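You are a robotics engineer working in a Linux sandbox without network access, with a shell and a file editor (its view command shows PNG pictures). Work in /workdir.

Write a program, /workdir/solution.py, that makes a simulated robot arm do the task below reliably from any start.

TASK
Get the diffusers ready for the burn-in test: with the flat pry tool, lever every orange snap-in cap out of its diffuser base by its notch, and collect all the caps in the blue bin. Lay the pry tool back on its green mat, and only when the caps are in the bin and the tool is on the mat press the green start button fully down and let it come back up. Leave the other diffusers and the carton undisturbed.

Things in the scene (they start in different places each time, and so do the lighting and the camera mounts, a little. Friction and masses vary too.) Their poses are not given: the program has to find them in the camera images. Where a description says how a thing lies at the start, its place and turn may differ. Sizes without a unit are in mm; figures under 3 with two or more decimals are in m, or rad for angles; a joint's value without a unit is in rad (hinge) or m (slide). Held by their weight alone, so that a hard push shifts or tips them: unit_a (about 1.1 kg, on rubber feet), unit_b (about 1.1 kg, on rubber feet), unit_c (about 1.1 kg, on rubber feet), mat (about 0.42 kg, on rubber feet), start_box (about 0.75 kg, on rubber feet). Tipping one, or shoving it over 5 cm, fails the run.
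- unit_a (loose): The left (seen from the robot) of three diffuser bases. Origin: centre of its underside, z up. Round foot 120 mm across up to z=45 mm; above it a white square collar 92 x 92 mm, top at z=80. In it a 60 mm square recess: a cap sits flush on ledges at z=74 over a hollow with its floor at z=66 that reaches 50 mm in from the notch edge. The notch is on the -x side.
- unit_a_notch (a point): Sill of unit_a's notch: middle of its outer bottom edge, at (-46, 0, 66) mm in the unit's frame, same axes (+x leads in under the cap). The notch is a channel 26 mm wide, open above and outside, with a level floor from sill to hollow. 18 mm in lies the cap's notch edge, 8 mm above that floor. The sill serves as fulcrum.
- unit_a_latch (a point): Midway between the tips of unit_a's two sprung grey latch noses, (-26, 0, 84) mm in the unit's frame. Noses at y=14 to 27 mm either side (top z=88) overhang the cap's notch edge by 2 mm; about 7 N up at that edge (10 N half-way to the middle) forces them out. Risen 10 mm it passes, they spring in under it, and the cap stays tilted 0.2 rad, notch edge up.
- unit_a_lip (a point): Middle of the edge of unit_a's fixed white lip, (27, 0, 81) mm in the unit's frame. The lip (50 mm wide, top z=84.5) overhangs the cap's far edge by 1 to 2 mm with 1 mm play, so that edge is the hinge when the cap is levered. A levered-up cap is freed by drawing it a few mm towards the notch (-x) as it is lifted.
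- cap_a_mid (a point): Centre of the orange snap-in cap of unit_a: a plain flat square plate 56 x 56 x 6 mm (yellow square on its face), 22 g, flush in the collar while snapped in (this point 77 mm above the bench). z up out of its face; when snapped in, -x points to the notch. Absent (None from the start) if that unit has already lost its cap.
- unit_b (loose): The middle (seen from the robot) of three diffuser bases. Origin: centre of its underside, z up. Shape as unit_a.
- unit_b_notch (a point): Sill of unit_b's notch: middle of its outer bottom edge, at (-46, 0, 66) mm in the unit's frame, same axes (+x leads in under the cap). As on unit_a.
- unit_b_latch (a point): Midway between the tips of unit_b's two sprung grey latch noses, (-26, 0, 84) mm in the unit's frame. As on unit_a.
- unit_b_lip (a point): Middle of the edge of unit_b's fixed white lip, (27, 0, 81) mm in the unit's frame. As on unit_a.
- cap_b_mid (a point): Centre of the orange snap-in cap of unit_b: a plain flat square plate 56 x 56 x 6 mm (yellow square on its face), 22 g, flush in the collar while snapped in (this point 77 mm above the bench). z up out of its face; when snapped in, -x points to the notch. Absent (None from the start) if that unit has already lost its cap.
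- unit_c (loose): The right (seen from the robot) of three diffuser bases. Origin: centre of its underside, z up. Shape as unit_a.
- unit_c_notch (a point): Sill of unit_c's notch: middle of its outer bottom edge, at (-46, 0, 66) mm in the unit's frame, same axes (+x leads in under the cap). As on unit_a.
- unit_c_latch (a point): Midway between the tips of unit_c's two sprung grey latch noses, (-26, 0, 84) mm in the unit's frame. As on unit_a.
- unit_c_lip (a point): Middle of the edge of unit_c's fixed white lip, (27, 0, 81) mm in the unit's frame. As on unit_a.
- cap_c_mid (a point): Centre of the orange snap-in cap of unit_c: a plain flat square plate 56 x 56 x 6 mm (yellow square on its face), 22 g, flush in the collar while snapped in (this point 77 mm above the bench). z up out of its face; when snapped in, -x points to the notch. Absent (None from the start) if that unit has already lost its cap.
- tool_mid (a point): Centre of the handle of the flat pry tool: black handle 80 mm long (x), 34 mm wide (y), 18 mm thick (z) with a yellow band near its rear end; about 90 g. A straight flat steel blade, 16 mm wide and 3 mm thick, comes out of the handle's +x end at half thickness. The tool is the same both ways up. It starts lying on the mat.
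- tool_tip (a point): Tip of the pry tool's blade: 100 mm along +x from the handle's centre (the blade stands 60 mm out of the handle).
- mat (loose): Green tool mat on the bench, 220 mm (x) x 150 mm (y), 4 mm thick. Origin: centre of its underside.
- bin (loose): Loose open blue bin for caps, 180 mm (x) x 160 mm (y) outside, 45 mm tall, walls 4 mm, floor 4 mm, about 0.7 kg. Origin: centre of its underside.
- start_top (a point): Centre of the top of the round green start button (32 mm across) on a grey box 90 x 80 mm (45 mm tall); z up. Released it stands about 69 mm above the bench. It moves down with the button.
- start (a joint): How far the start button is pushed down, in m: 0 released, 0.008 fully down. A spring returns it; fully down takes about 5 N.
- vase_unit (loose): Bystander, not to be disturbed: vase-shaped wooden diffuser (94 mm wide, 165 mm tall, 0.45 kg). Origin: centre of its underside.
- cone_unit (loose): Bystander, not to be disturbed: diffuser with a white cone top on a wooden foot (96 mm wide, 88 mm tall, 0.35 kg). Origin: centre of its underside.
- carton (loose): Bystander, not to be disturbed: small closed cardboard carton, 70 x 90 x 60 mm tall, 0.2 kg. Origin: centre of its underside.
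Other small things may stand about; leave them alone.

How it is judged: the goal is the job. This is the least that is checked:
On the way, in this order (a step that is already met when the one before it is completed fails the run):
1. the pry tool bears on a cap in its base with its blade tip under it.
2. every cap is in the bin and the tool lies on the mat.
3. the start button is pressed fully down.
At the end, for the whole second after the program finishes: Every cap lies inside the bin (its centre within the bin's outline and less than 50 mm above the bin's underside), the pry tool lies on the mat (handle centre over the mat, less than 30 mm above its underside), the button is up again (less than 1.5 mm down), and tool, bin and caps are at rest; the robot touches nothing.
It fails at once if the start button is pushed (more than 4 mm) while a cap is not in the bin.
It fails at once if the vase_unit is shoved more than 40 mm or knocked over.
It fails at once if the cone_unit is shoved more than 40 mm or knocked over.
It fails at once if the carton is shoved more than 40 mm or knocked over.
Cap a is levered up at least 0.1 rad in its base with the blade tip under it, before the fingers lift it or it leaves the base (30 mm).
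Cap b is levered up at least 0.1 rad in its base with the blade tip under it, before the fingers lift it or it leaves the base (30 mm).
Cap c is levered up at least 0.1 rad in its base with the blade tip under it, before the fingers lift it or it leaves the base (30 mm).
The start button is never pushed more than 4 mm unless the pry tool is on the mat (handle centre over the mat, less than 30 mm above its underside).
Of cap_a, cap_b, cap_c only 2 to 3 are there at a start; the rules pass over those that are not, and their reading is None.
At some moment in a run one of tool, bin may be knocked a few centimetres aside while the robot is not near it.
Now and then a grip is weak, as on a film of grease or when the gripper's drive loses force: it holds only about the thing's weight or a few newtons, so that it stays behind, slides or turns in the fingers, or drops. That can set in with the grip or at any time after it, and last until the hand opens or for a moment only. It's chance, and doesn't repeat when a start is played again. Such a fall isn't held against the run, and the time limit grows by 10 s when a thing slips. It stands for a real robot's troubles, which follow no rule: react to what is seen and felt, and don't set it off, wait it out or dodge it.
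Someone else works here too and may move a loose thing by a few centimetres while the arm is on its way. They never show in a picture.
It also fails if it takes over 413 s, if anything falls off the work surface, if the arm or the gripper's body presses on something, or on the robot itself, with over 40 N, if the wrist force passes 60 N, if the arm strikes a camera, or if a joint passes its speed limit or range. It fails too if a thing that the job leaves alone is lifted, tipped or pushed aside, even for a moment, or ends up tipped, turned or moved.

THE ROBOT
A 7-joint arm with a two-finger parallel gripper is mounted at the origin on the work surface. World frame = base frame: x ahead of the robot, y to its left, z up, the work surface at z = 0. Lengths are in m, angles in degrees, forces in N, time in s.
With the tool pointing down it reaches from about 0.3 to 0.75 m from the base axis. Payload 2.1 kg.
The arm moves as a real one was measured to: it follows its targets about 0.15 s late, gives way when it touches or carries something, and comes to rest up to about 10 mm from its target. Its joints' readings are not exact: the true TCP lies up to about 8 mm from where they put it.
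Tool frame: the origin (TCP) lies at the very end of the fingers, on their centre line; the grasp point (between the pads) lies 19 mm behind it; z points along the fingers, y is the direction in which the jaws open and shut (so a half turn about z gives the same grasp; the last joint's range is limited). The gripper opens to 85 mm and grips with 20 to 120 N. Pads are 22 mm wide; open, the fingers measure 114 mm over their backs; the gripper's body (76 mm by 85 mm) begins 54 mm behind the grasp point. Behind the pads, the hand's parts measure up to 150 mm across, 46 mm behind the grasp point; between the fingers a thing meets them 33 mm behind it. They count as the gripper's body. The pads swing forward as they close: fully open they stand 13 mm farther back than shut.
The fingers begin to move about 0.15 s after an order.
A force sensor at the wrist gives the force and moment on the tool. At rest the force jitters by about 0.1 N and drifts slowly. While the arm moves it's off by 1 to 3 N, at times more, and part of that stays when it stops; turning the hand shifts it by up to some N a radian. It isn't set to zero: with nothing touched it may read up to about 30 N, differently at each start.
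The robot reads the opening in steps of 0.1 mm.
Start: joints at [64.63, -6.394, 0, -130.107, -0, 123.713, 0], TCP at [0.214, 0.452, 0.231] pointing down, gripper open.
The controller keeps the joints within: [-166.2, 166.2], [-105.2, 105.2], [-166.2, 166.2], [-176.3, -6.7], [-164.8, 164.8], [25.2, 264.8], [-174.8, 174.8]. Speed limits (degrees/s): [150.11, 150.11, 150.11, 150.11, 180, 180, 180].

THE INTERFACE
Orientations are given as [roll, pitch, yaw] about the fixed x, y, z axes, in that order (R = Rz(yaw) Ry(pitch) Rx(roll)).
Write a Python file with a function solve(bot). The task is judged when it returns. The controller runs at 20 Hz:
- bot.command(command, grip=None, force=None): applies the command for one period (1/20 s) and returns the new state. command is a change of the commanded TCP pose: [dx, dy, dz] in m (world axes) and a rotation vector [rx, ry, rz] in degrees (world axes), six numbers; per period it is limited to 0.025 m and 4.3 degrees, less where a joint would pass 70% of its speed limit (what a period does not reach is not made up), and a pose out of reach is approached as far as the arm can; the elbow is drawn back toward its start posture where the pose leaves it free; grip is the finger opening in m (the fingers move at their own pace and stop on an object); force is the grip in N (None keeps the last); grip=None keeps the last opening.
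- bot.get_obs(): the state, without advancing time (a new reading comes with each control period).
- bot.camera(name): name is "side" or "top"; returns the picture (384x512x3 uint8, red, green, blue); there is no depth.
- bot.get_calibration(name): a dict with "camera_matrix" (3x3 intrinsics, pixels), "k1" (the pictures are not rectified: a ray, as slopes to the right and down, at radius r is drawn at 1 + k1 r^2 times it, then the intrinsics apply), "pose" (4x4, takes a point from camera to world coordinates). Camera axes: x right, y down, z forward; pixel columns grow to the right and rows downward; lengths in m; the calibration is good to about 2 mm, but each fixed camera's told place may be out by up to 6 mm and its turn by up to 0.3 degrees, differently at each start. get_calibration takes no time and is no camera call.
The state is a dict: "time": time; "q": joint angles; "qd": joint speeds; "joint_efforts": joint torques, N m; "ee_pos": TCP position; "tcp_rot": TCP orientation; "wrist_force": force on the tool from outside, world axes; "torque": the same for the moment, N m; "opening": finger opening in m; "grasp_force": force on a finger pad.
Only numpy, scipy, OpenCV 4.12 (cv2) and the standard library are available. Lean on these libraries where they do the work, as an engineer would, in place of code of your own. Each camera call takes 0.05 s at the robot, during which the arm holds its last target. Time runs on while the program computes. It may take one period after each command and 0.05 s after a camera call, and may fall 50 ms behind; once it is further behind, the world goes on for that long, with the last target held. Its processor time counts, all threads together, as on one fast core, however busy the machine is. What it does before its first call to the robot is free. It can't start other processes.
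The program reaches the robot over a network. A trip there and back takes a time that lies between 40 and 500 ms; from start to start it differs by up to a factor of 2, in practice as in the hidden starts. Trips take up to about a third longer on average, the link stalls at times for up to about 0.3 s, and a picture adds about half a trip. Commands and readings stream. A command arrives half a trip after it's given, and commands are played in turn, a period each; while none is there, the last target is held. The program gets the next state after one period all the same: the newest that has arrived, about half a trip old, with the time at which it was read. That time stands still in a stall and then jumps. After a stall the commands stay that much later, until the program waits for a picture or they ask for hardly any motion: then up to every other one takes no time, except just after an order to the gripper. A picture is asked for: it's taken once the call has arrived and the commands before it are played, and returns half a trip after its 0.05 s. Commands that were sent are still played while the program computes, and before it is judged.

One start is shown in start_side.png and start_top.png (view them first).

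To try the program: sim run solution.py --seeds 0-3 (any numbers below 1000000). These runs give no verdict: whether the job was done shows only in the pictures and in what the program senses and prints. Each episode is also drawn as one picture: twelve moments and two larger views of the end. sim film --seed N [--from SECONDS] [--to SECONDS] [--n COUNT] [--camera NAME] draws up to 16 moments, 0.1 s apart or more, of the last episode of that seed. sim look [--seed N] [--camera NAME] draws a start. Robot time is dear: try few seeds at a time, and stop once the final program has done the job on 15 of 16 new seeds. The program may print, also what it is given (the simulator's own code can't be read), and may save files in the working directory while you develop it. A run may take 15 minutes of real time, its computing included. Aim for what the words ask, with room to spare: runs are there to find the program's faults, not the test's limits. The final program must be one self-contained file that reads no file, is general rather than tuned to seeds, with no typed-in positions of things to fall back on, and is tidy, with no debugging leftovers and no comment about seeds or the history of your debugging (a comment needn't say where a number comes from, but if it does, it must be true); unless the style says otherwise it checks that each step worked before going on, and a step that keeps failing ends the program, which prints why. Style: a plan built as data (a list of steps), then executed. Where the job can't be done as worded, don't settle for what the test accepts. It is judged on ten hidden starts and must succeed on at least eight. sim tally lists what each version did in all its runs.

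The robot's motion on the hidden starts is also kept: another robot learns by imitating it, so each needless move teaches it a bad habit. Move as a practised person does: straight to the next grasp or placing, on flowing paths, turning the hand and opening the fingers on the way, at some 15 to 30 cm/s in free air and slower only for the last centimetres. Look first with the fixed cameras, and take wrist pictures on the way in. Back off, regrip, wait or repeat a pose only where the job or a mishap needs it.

View /workdir/start_side.png

View /workdir/start_top.png

```bash
cd /workdir; ls -la; sim --help; sim run --help; sim look --help; sim film --help; nproc; python3 -V
```

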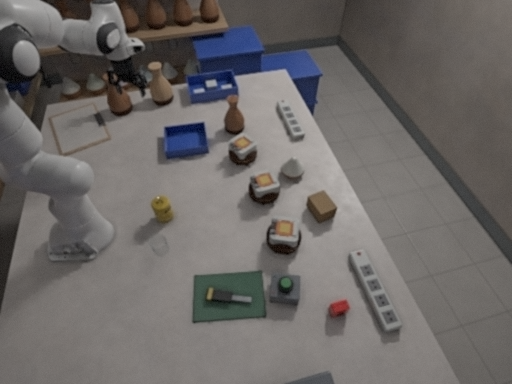

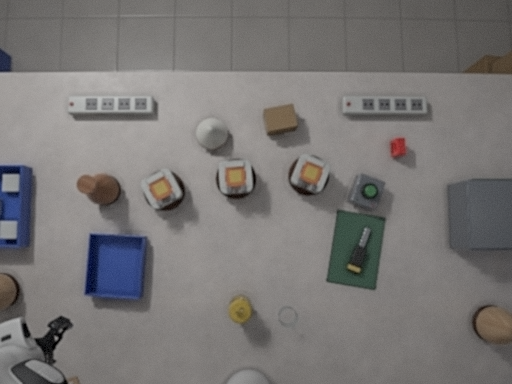

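```text
total 504
drwxr-xr-x  3 agent agent   4096 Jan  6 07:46 .
drwxr-xr-x 23 root  root    4096 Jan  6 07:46 ..
drwxr-xr-x  2 agent agent   4096 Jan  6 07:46 pics
-rw-r--r--  1 agent agent 248321 Jan  1  1970 start_side.png
-rw-r--r--  1 agent agent 253060 Jan  1  1970 start_top.png
usage: sim [-h] {run,look,film,tally} ...

positional arguments:
  {run,look,film,tally}

options:
  -h, --help            show this help message and exit
usage: sim run [-h] [--seeds SEEDS] [--film] program

positional arguments:
  program

options:
  -h, --help     show this help message and exit
  --seeds SEEDS
  --film
usage: sim look [-h] [--seed SEED] [--camera CAMERA]

options:
  -h, --help       show this help message and exit
  --seed SEED
  --camera CAMERA
usage: sim film [-h] [--seed SEED] [--from START] [--to STOP] [--n N]
                [--camera CAMERA]

options:
  -h, --help       show this help message and exit
  --seed SEED
  --from START
  --to STOP
  --n N
  --camera CAMERA
4
Python 3.13.15
```

```bash
cd /workdir; mkdir -p data; cat > grab.py <<'E'
import numpy as np, pickle, time, os
def solve(bot):
    d={'obs':bot.get_obs()}
    for c in ('top','side'):
        d[c+'_cal']=bot.get_calibration(c)
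        d[c]=[bot.camera(c) for _ in range(4)]
    n=len(os.listdir('data'))
    print(n,d['obs'],d['top_cal'],d['side_cal'])
    for i in range(5):
        print(bot.command([0]*6)['time'])
    pickle.dump(d,open('data/g%d_%d.pkl'%(n,int(d['top'][0].sum())),'wb'))
E
sim run grab.py --seeds 0-1; ls data pics; sim look --seed 2; sim tally
```

```text
seed 0: ran (4.46 s)
  peaks (forces smoothed over 0.04 s; joint_speed as a share of its limit): {'wrist_N': 0.03, 'joint_speed': 0.0}
  printed:
    0 {'time': 0.0, 'q': array([ 6.46282465e+01, -6.43416533e+00,  2.68955144e-03, -1.30156600e+02,
            4.18658441e-06,  1.23702841e+02,  2.64249851e-03]), 'qd': array([-0.10015149, -0.03727441, -0.07860986, -0.01999599,  0.03958937,
            0.1522439 ,  0.01714599]), 'joint_efforts': array([-1.76828016e-02, -2.67328219e+01, -8.99202137e-02,  2.29178593e+01,
            6.60429055e-01,  2.42243217e+00, -1.22366830e-02]), 'ee_pos': array([0.21407924, 0.45147723, 0.23125755]), 'tcp_rot': array([1.79999701e+02, 1.95933128e-02, 6.46282742e+01]), 'wrist_force': array([  3.76388222,   7.31843508, -12.26375294]), 'torque': array([ 0.17206991, -0.22607305, -0.08413748]), 'grasp_force': 0.0, 'opening': 0.085386} {'camera_matrix': array([[412.13356396,   0.        , 249.7258093 ],
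           [  0.        , 412.13356396, 195.8219766 ],
           [  0.        ,   0.        ,   1.        ]]), 'k1': -0.041013226332196596, 'pose': array([[-0.00733664, -0.99322786,  0.11595085,  0.45532627],
           [-0.99997117,  0.00706035, -0.00279336, -0.01023945],
           [ 0.00195579, -0.115968  , -0.99325102,  1.21127482],
           [ 0.        ,  0.        ,  0.        ,  1.        ]])} {'camera_matrix': array([[328.49368208,   0.        , 255.83668444],
           [  0.        , 328.49368208, 190.70379513],
           [  0.        ,   0.        ,   1.        ]]), 'k1': -0.03622181670434772, 'pose': array([[ 0.97200272, -0.1792629 ,  0.15190631,  0.41552499],
           [-0.23492871, -0.75349144,  0.61405143, -0.71007797],
           [ 0.00438346, -0.63254681, -0.77450973,  0.95719105],
           [ 0.        ,  0.        ,  0.        ,  1.        ]])}
    2.75
    2.8
    2.85
    2.8917
    2.95
seed 1: ran (4.88 s)
  peaks (forces smoothed over 0.04 s; joint_speed as a share of its limit): {'wrist_N': 0.03, 'joint_speed': 0.0}
  printed:
    1 {'time': 0.0, 'q': array([ 6.46299463e+01, -6.43260753e+00,  3.18992939e-04, -1.30158292e+02,
            4.84366560e-04,  1.23707338e+02, -7.17331866e-04]), 'qd': array([-0.08625257, -0.00197615,  0.10272846,  0.0622293 ,  0.05152029,
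            0.08009769,  0.0443765 ]), 'joint_efforts': array([-1.52270218e-02, -2.67145486e+01, -8.11355560e-02,  2.29396117e+01,
            6.76706709e-01,  2.42945041e+00, -1.25227943e-02]), 'ee_pos': array([0.21408545, 0.45148169, 0.23123748]), 'tcp_rot': array([-1.79999633e+02,  1.83469832e-02,  6.46307118e+01]), 'wrist_force': array([ 1.11311328, -6.91680617, -3.16075375]), 'torque': array([-0.07289188,  0.01999725, -0.08688818]), 'grasp_force': 0.0, 'opening': 0.085386} {'camera_matrix': array([[412.13356396,   0.        , 249.7258093 ],
           [  0.        , 412.13356396, 195.8219766 ],
           [  0.        ,   0.        ,   1.        ]]), 'k1': -0.041013226332196596, 'pose': array([[-2.00429627e-02, -9.91933058e-01,  1.25168236e-01,
             4.37820243e-01],
           [-9.99793769e-01,  2.02947365e-02,  7.36535177e-04,
             3.33096588e-04],
           [-3.27084995e-03, -1.25127660e-01, -9.92135258e-01,
             1.23233422e+00],
           [ 0.00000000e+00,  0.00000000e+00,  0.00000000e+00,
             1.00000000e+00]])} {'camera_matrix': array([[328.49368208,   0.        , 255.83668444],
           [  0.        , 328.49368208, 190.70379513],
           [  0.        ,   0.        ,   1.        ]]), 'k1': -0.03622181670434772, 'pose': array([[ 0.96517278, -0.21477988,  0.14936905,  0.41509168],
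           [-0.2609971 , -0.75135938,  0.60608547, -0.69574906],
           [-0.01794513, -0.62396208, -0.78124855,  0.97160939],
           [ 0.        ,  0.        ,  0.        ,  1.        ]])}
    3.1417
    3.1833
    3.2333
    3.2833
    3.3333
seed 0 drawn, picture: /workdir/pics/film_2_0.png
seed 1 drawn, picture: /workdir/pics/film_2_1.png
2 run
data:
g0_77988447.pkl
g1_73622601.pkl

pics:
film_2_0.png
film_2_1.png
picture: /workdir/pics/look_1.png
version 1, grab.py: 2 runs, on seeds 0-1; peak wrist force 0 N, highest fall 0 mm, largest shift of a thing to be left alone 0 mm
The program as it stands hasn't run.
```

View /workdir/pics/film_2_0.png

View /workdir/pics/look_1.png

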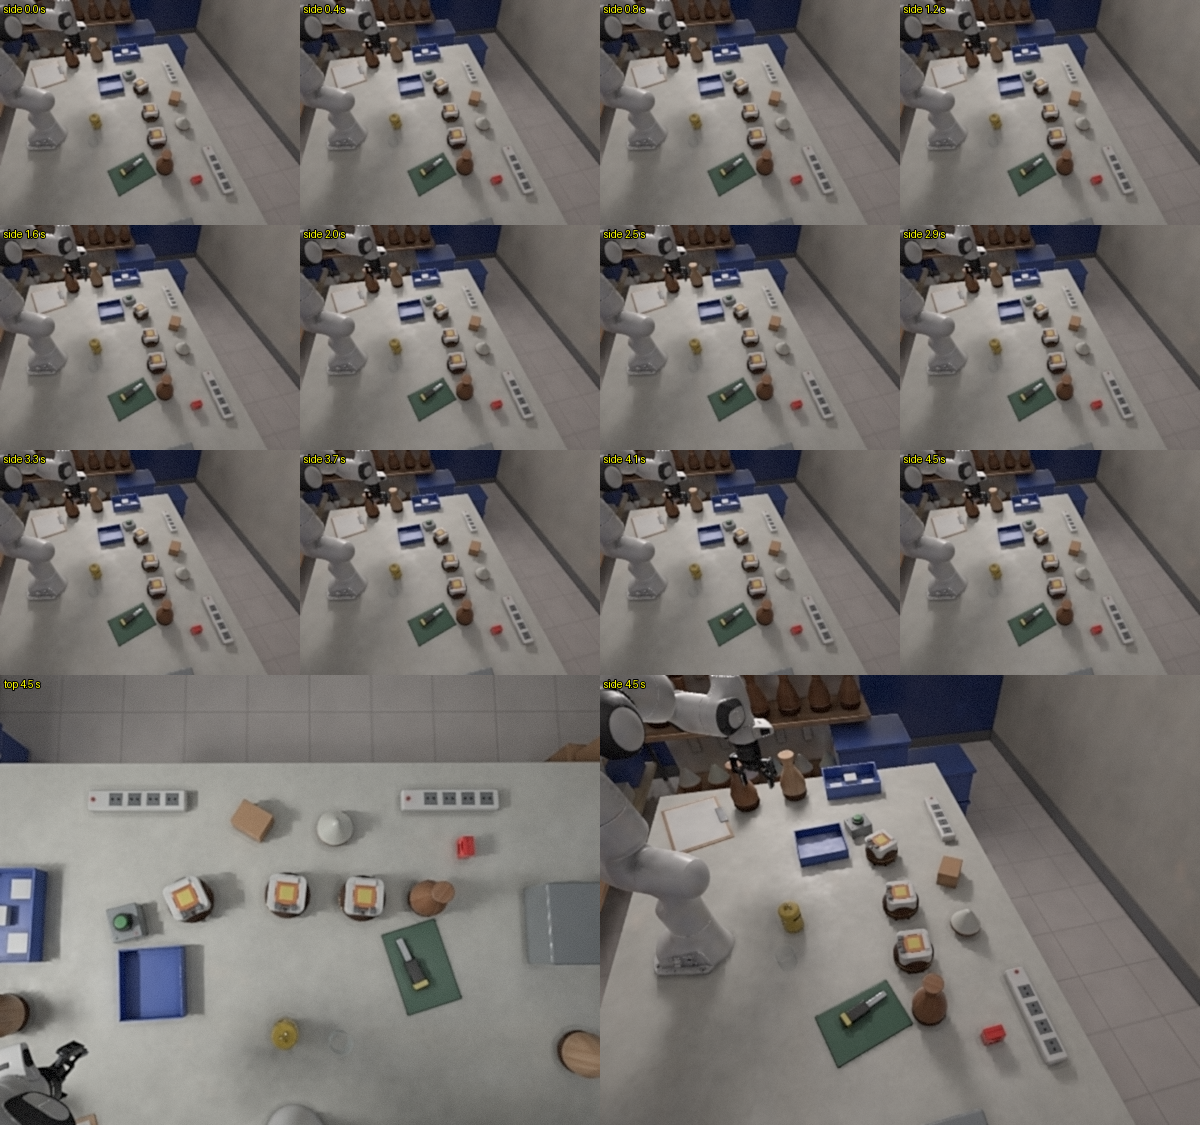

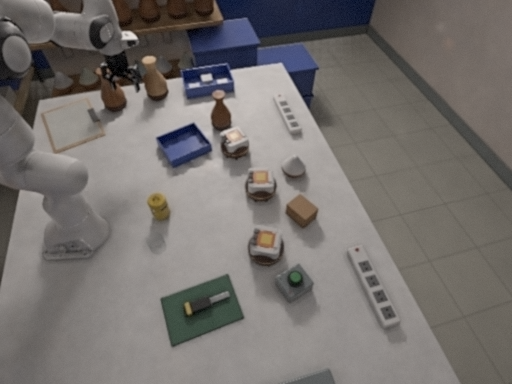

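```bash
cd /workdir; mkdir -p looks; for s in $(seq 2 25); do for c in top side; do p=$(sim look --seed $s --camera $c | sed 's/picture: //'); cp $p looks/${c}_$s.png; done; done; python3 -c "
import cv2,numpy as np
ims=[cv2.imread(f'looks/top_{s}.png') for s in range(2,26)]
print(ims[0].shape)
for k in range(2):
  cv2.imwrite(f'm{k}.png',np.vstack([np.hstack(ims[k*12+r*3:k*12+r*3+3]) for r in range(4)]))
"; python3 -c "import mujoco" ; python3 -c "import matplotlib"; pip list 2>/dev/null
```

View /workdir/m0.png

View /workdir/m1.png

```text
(384, 512, 3)
Traceback (most recent call last):
  File "<string>", line 1, in <module>
    import matplotlib
ModuleNotFoundError: No module named 'matplotlib'
```

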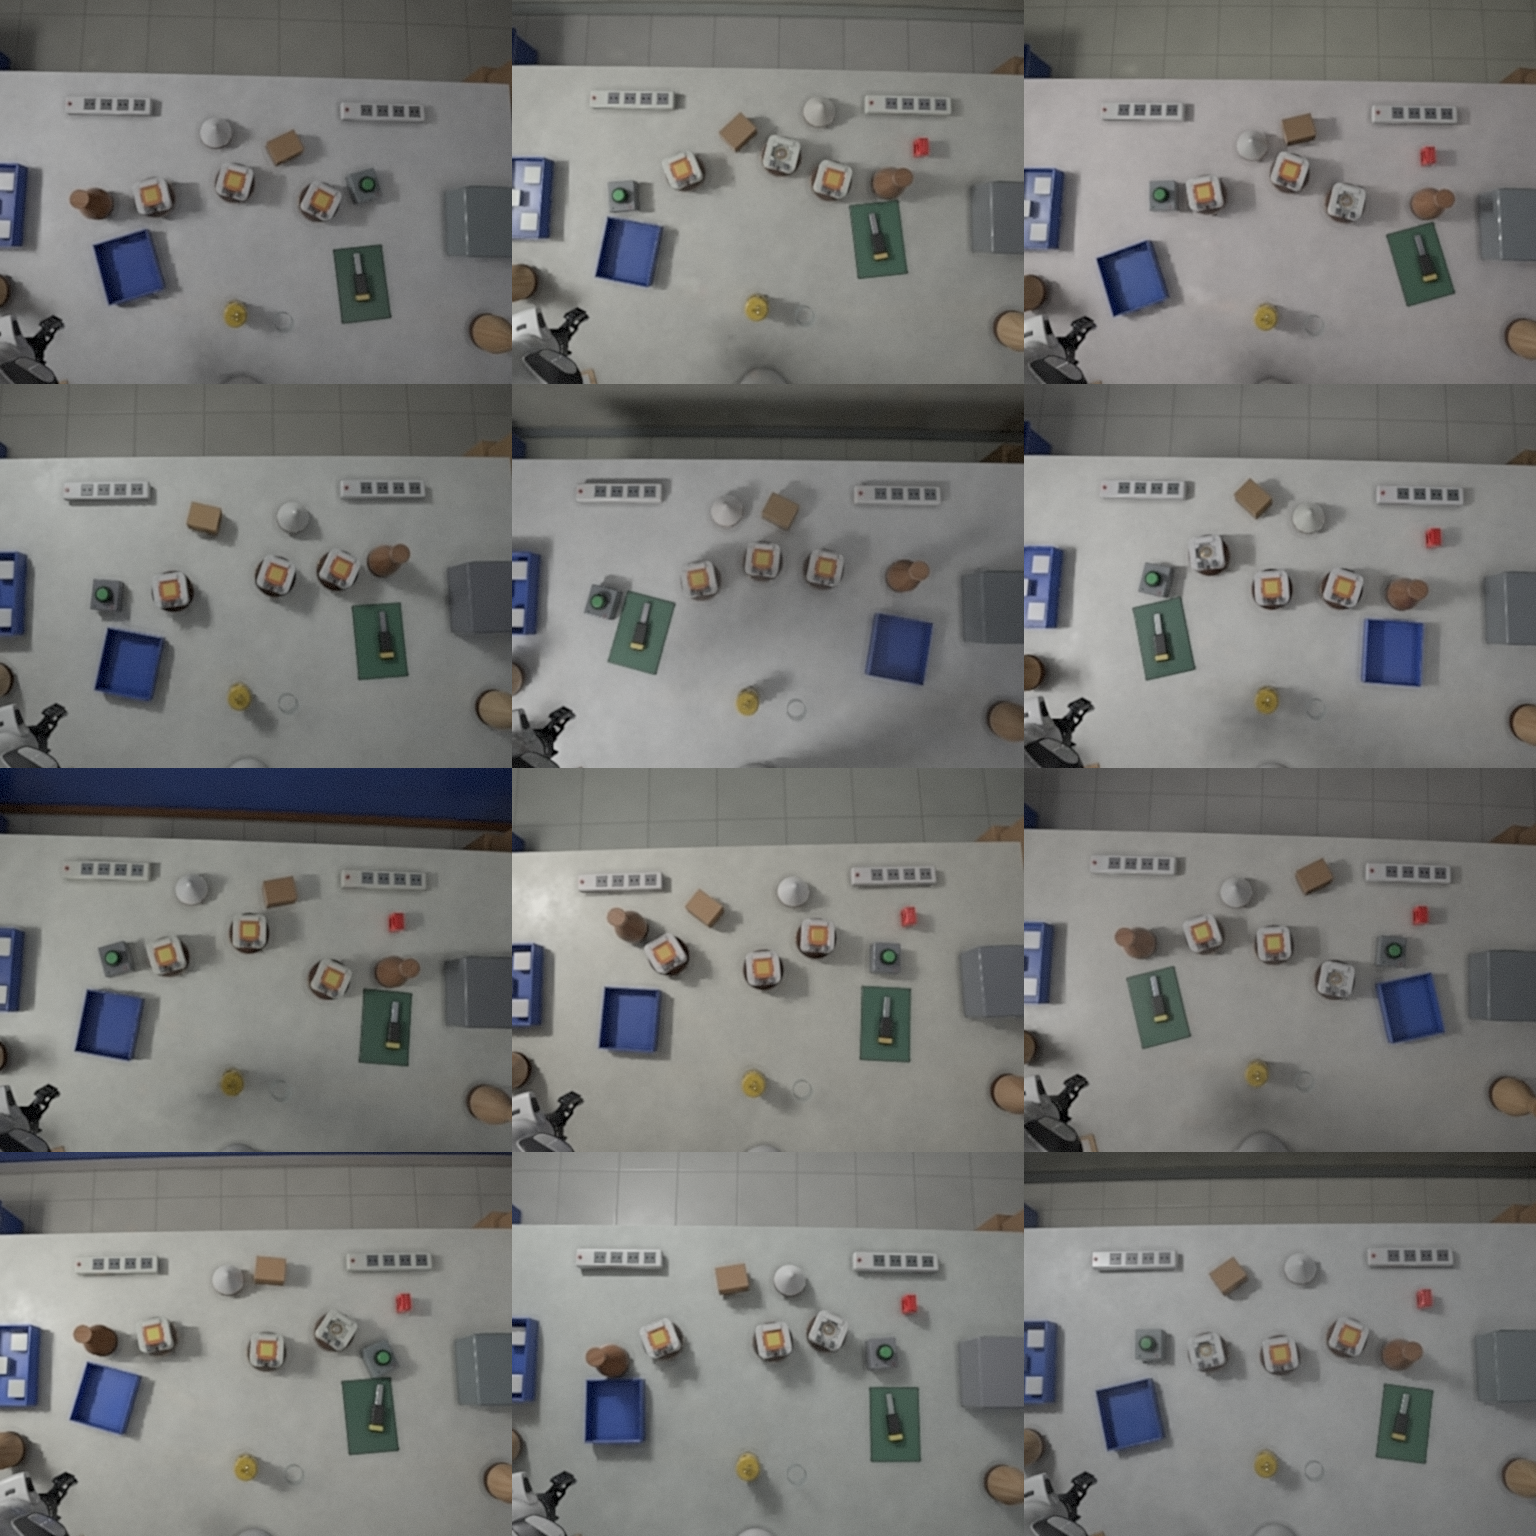

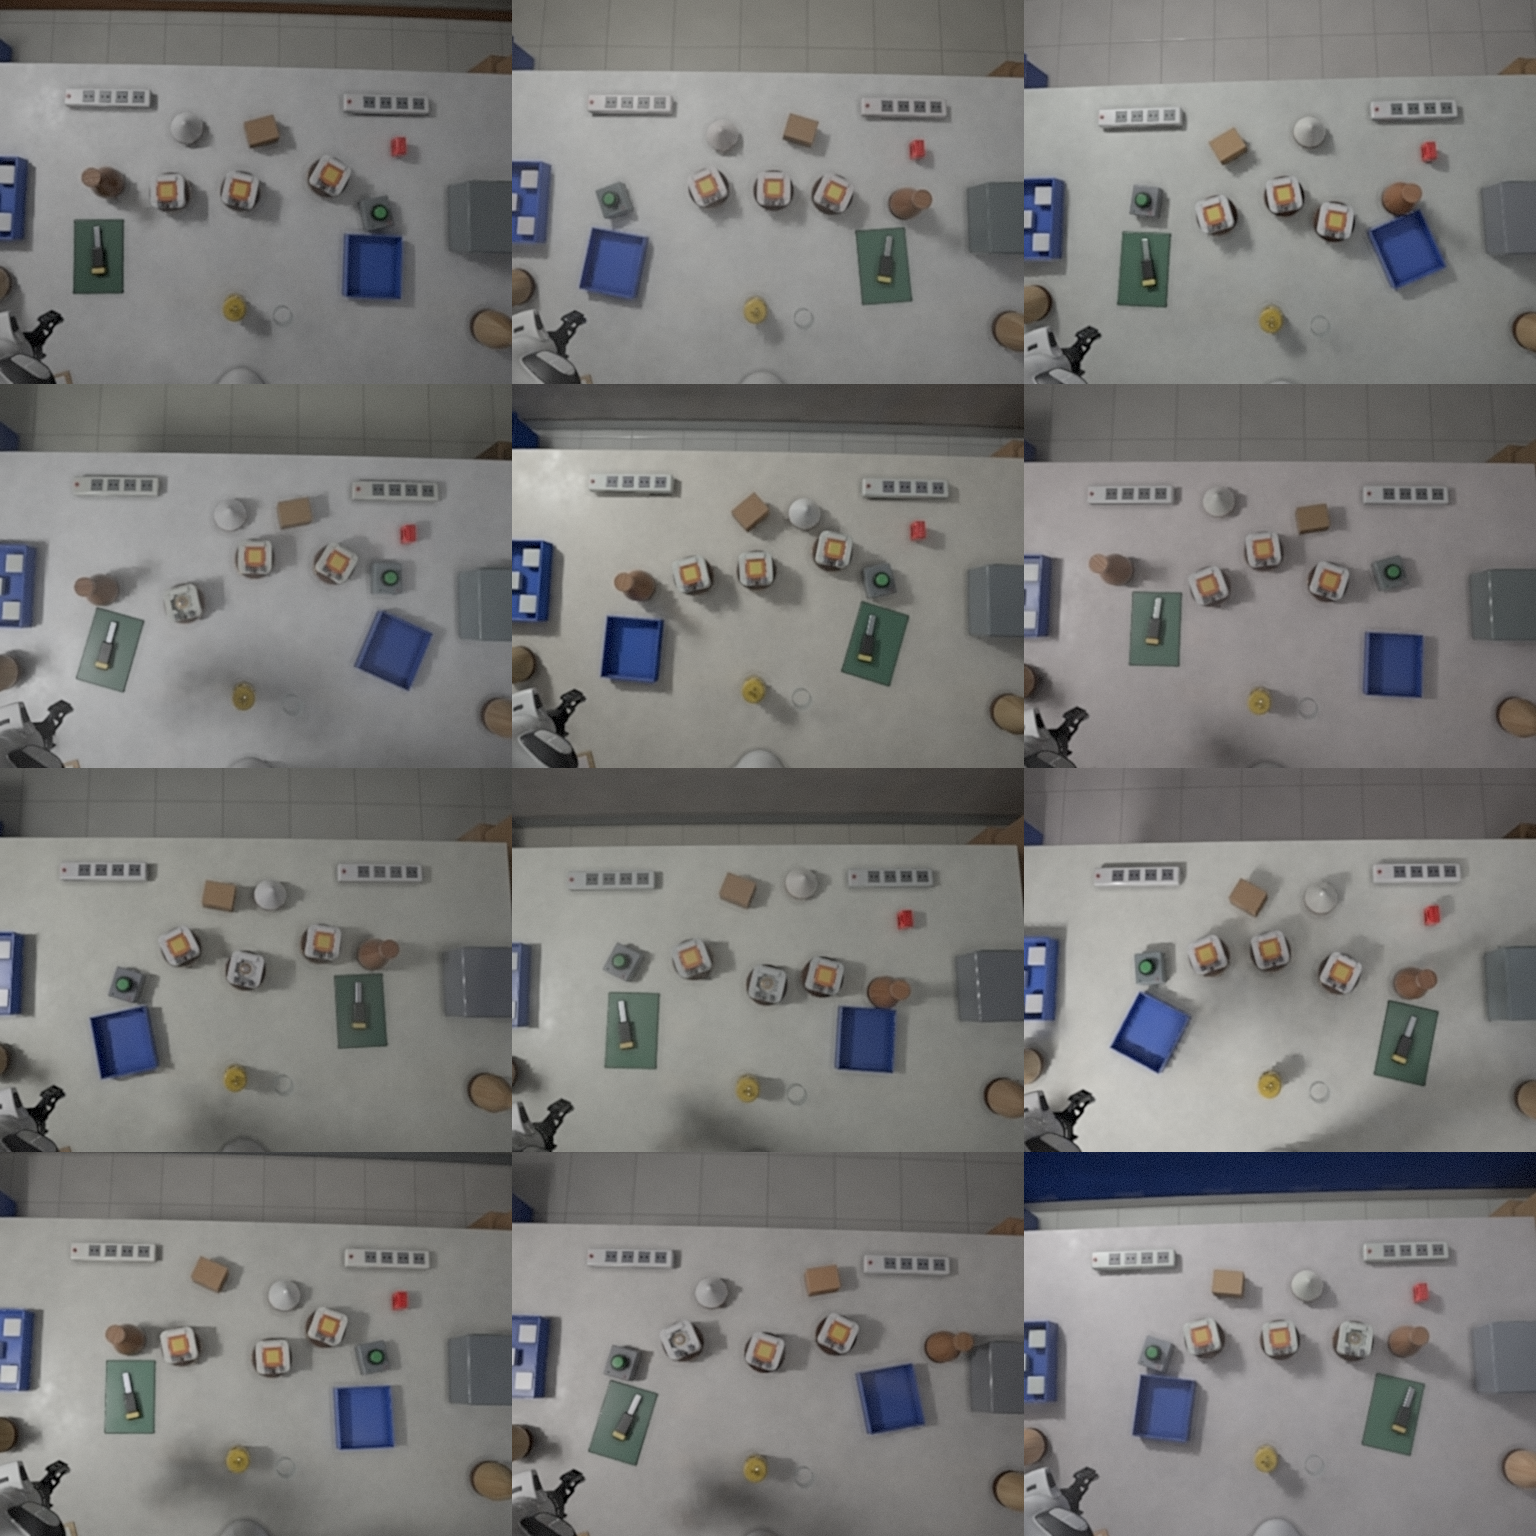

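```bash
cd /workdir; cat > vis.py <<'E'
import numpy as np, cv2, pickle, glob
def project(cal,P):
    T=cal['pose'];K=cal['camera_matrix']
    c=(np.asarray(P)-T[:3,3])@T[:3,:3]
    s=c[...,:2]/c[...,2:]
    s=s*(1+cal['k1']*(s**2).sum(-1,keepdims=True))
    return s*[K[0,0],K[1,1]]+K[:2,2]
def ortho(im,cal,cx,cy,z,hw,hh,res):
    xs=cx+np.arange(hh,-hh,-res);ys=cy+np.arange(hw,-hw,-res)
    X,Y=np.meshgrid(xs,ys,indexing='ij')
    uv=project(cal,np.dstack([X,Y,np.full_like(X,z)])).astype(np.float32)
    return cv2.remap(im,uv[...,0],uv[...,1],cv2.INTER_CUBIC)
E
python3 -c "
from vis import *
rows=[]
for f in sorted(glob.glob('data/g*')):
  d=pickle.load(open(f,'rb'))
  for c in ('top','side'):
    im=np.mean(d[c],0).astype(np.uint8)
    print(np.std(np.array(d[c],float),0).mean())
    rows.append(ortho(im,d[c+'_cal'],.58,0,.08,.4,.1,.0005))
cv2.imwrite('v.png',np.vstack(rows)[...,::-1])
d=pickle.load(open(sorted(glob.glob('data/g*'))[0],'rb'))
a=cv2.resize(d['side'][0][120:350,160:340],None,fx=5,fy=5,interpolation=cv2.INTER_CUBIC)
b=cv2.resize(d['top'][0][100:330,240:420],None,fx=5,fy=5,interpolation=cv2.INTER_CUBIC)
cv2.imwrite('v2.png',np.hstack([a,b])[...,::-1])
"
```

View /workdir/v.png

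View /workdir/v2.png

```text
1.5755257684233461
1.3109115783526228
1.688457448945329
1.2025615595788992
```

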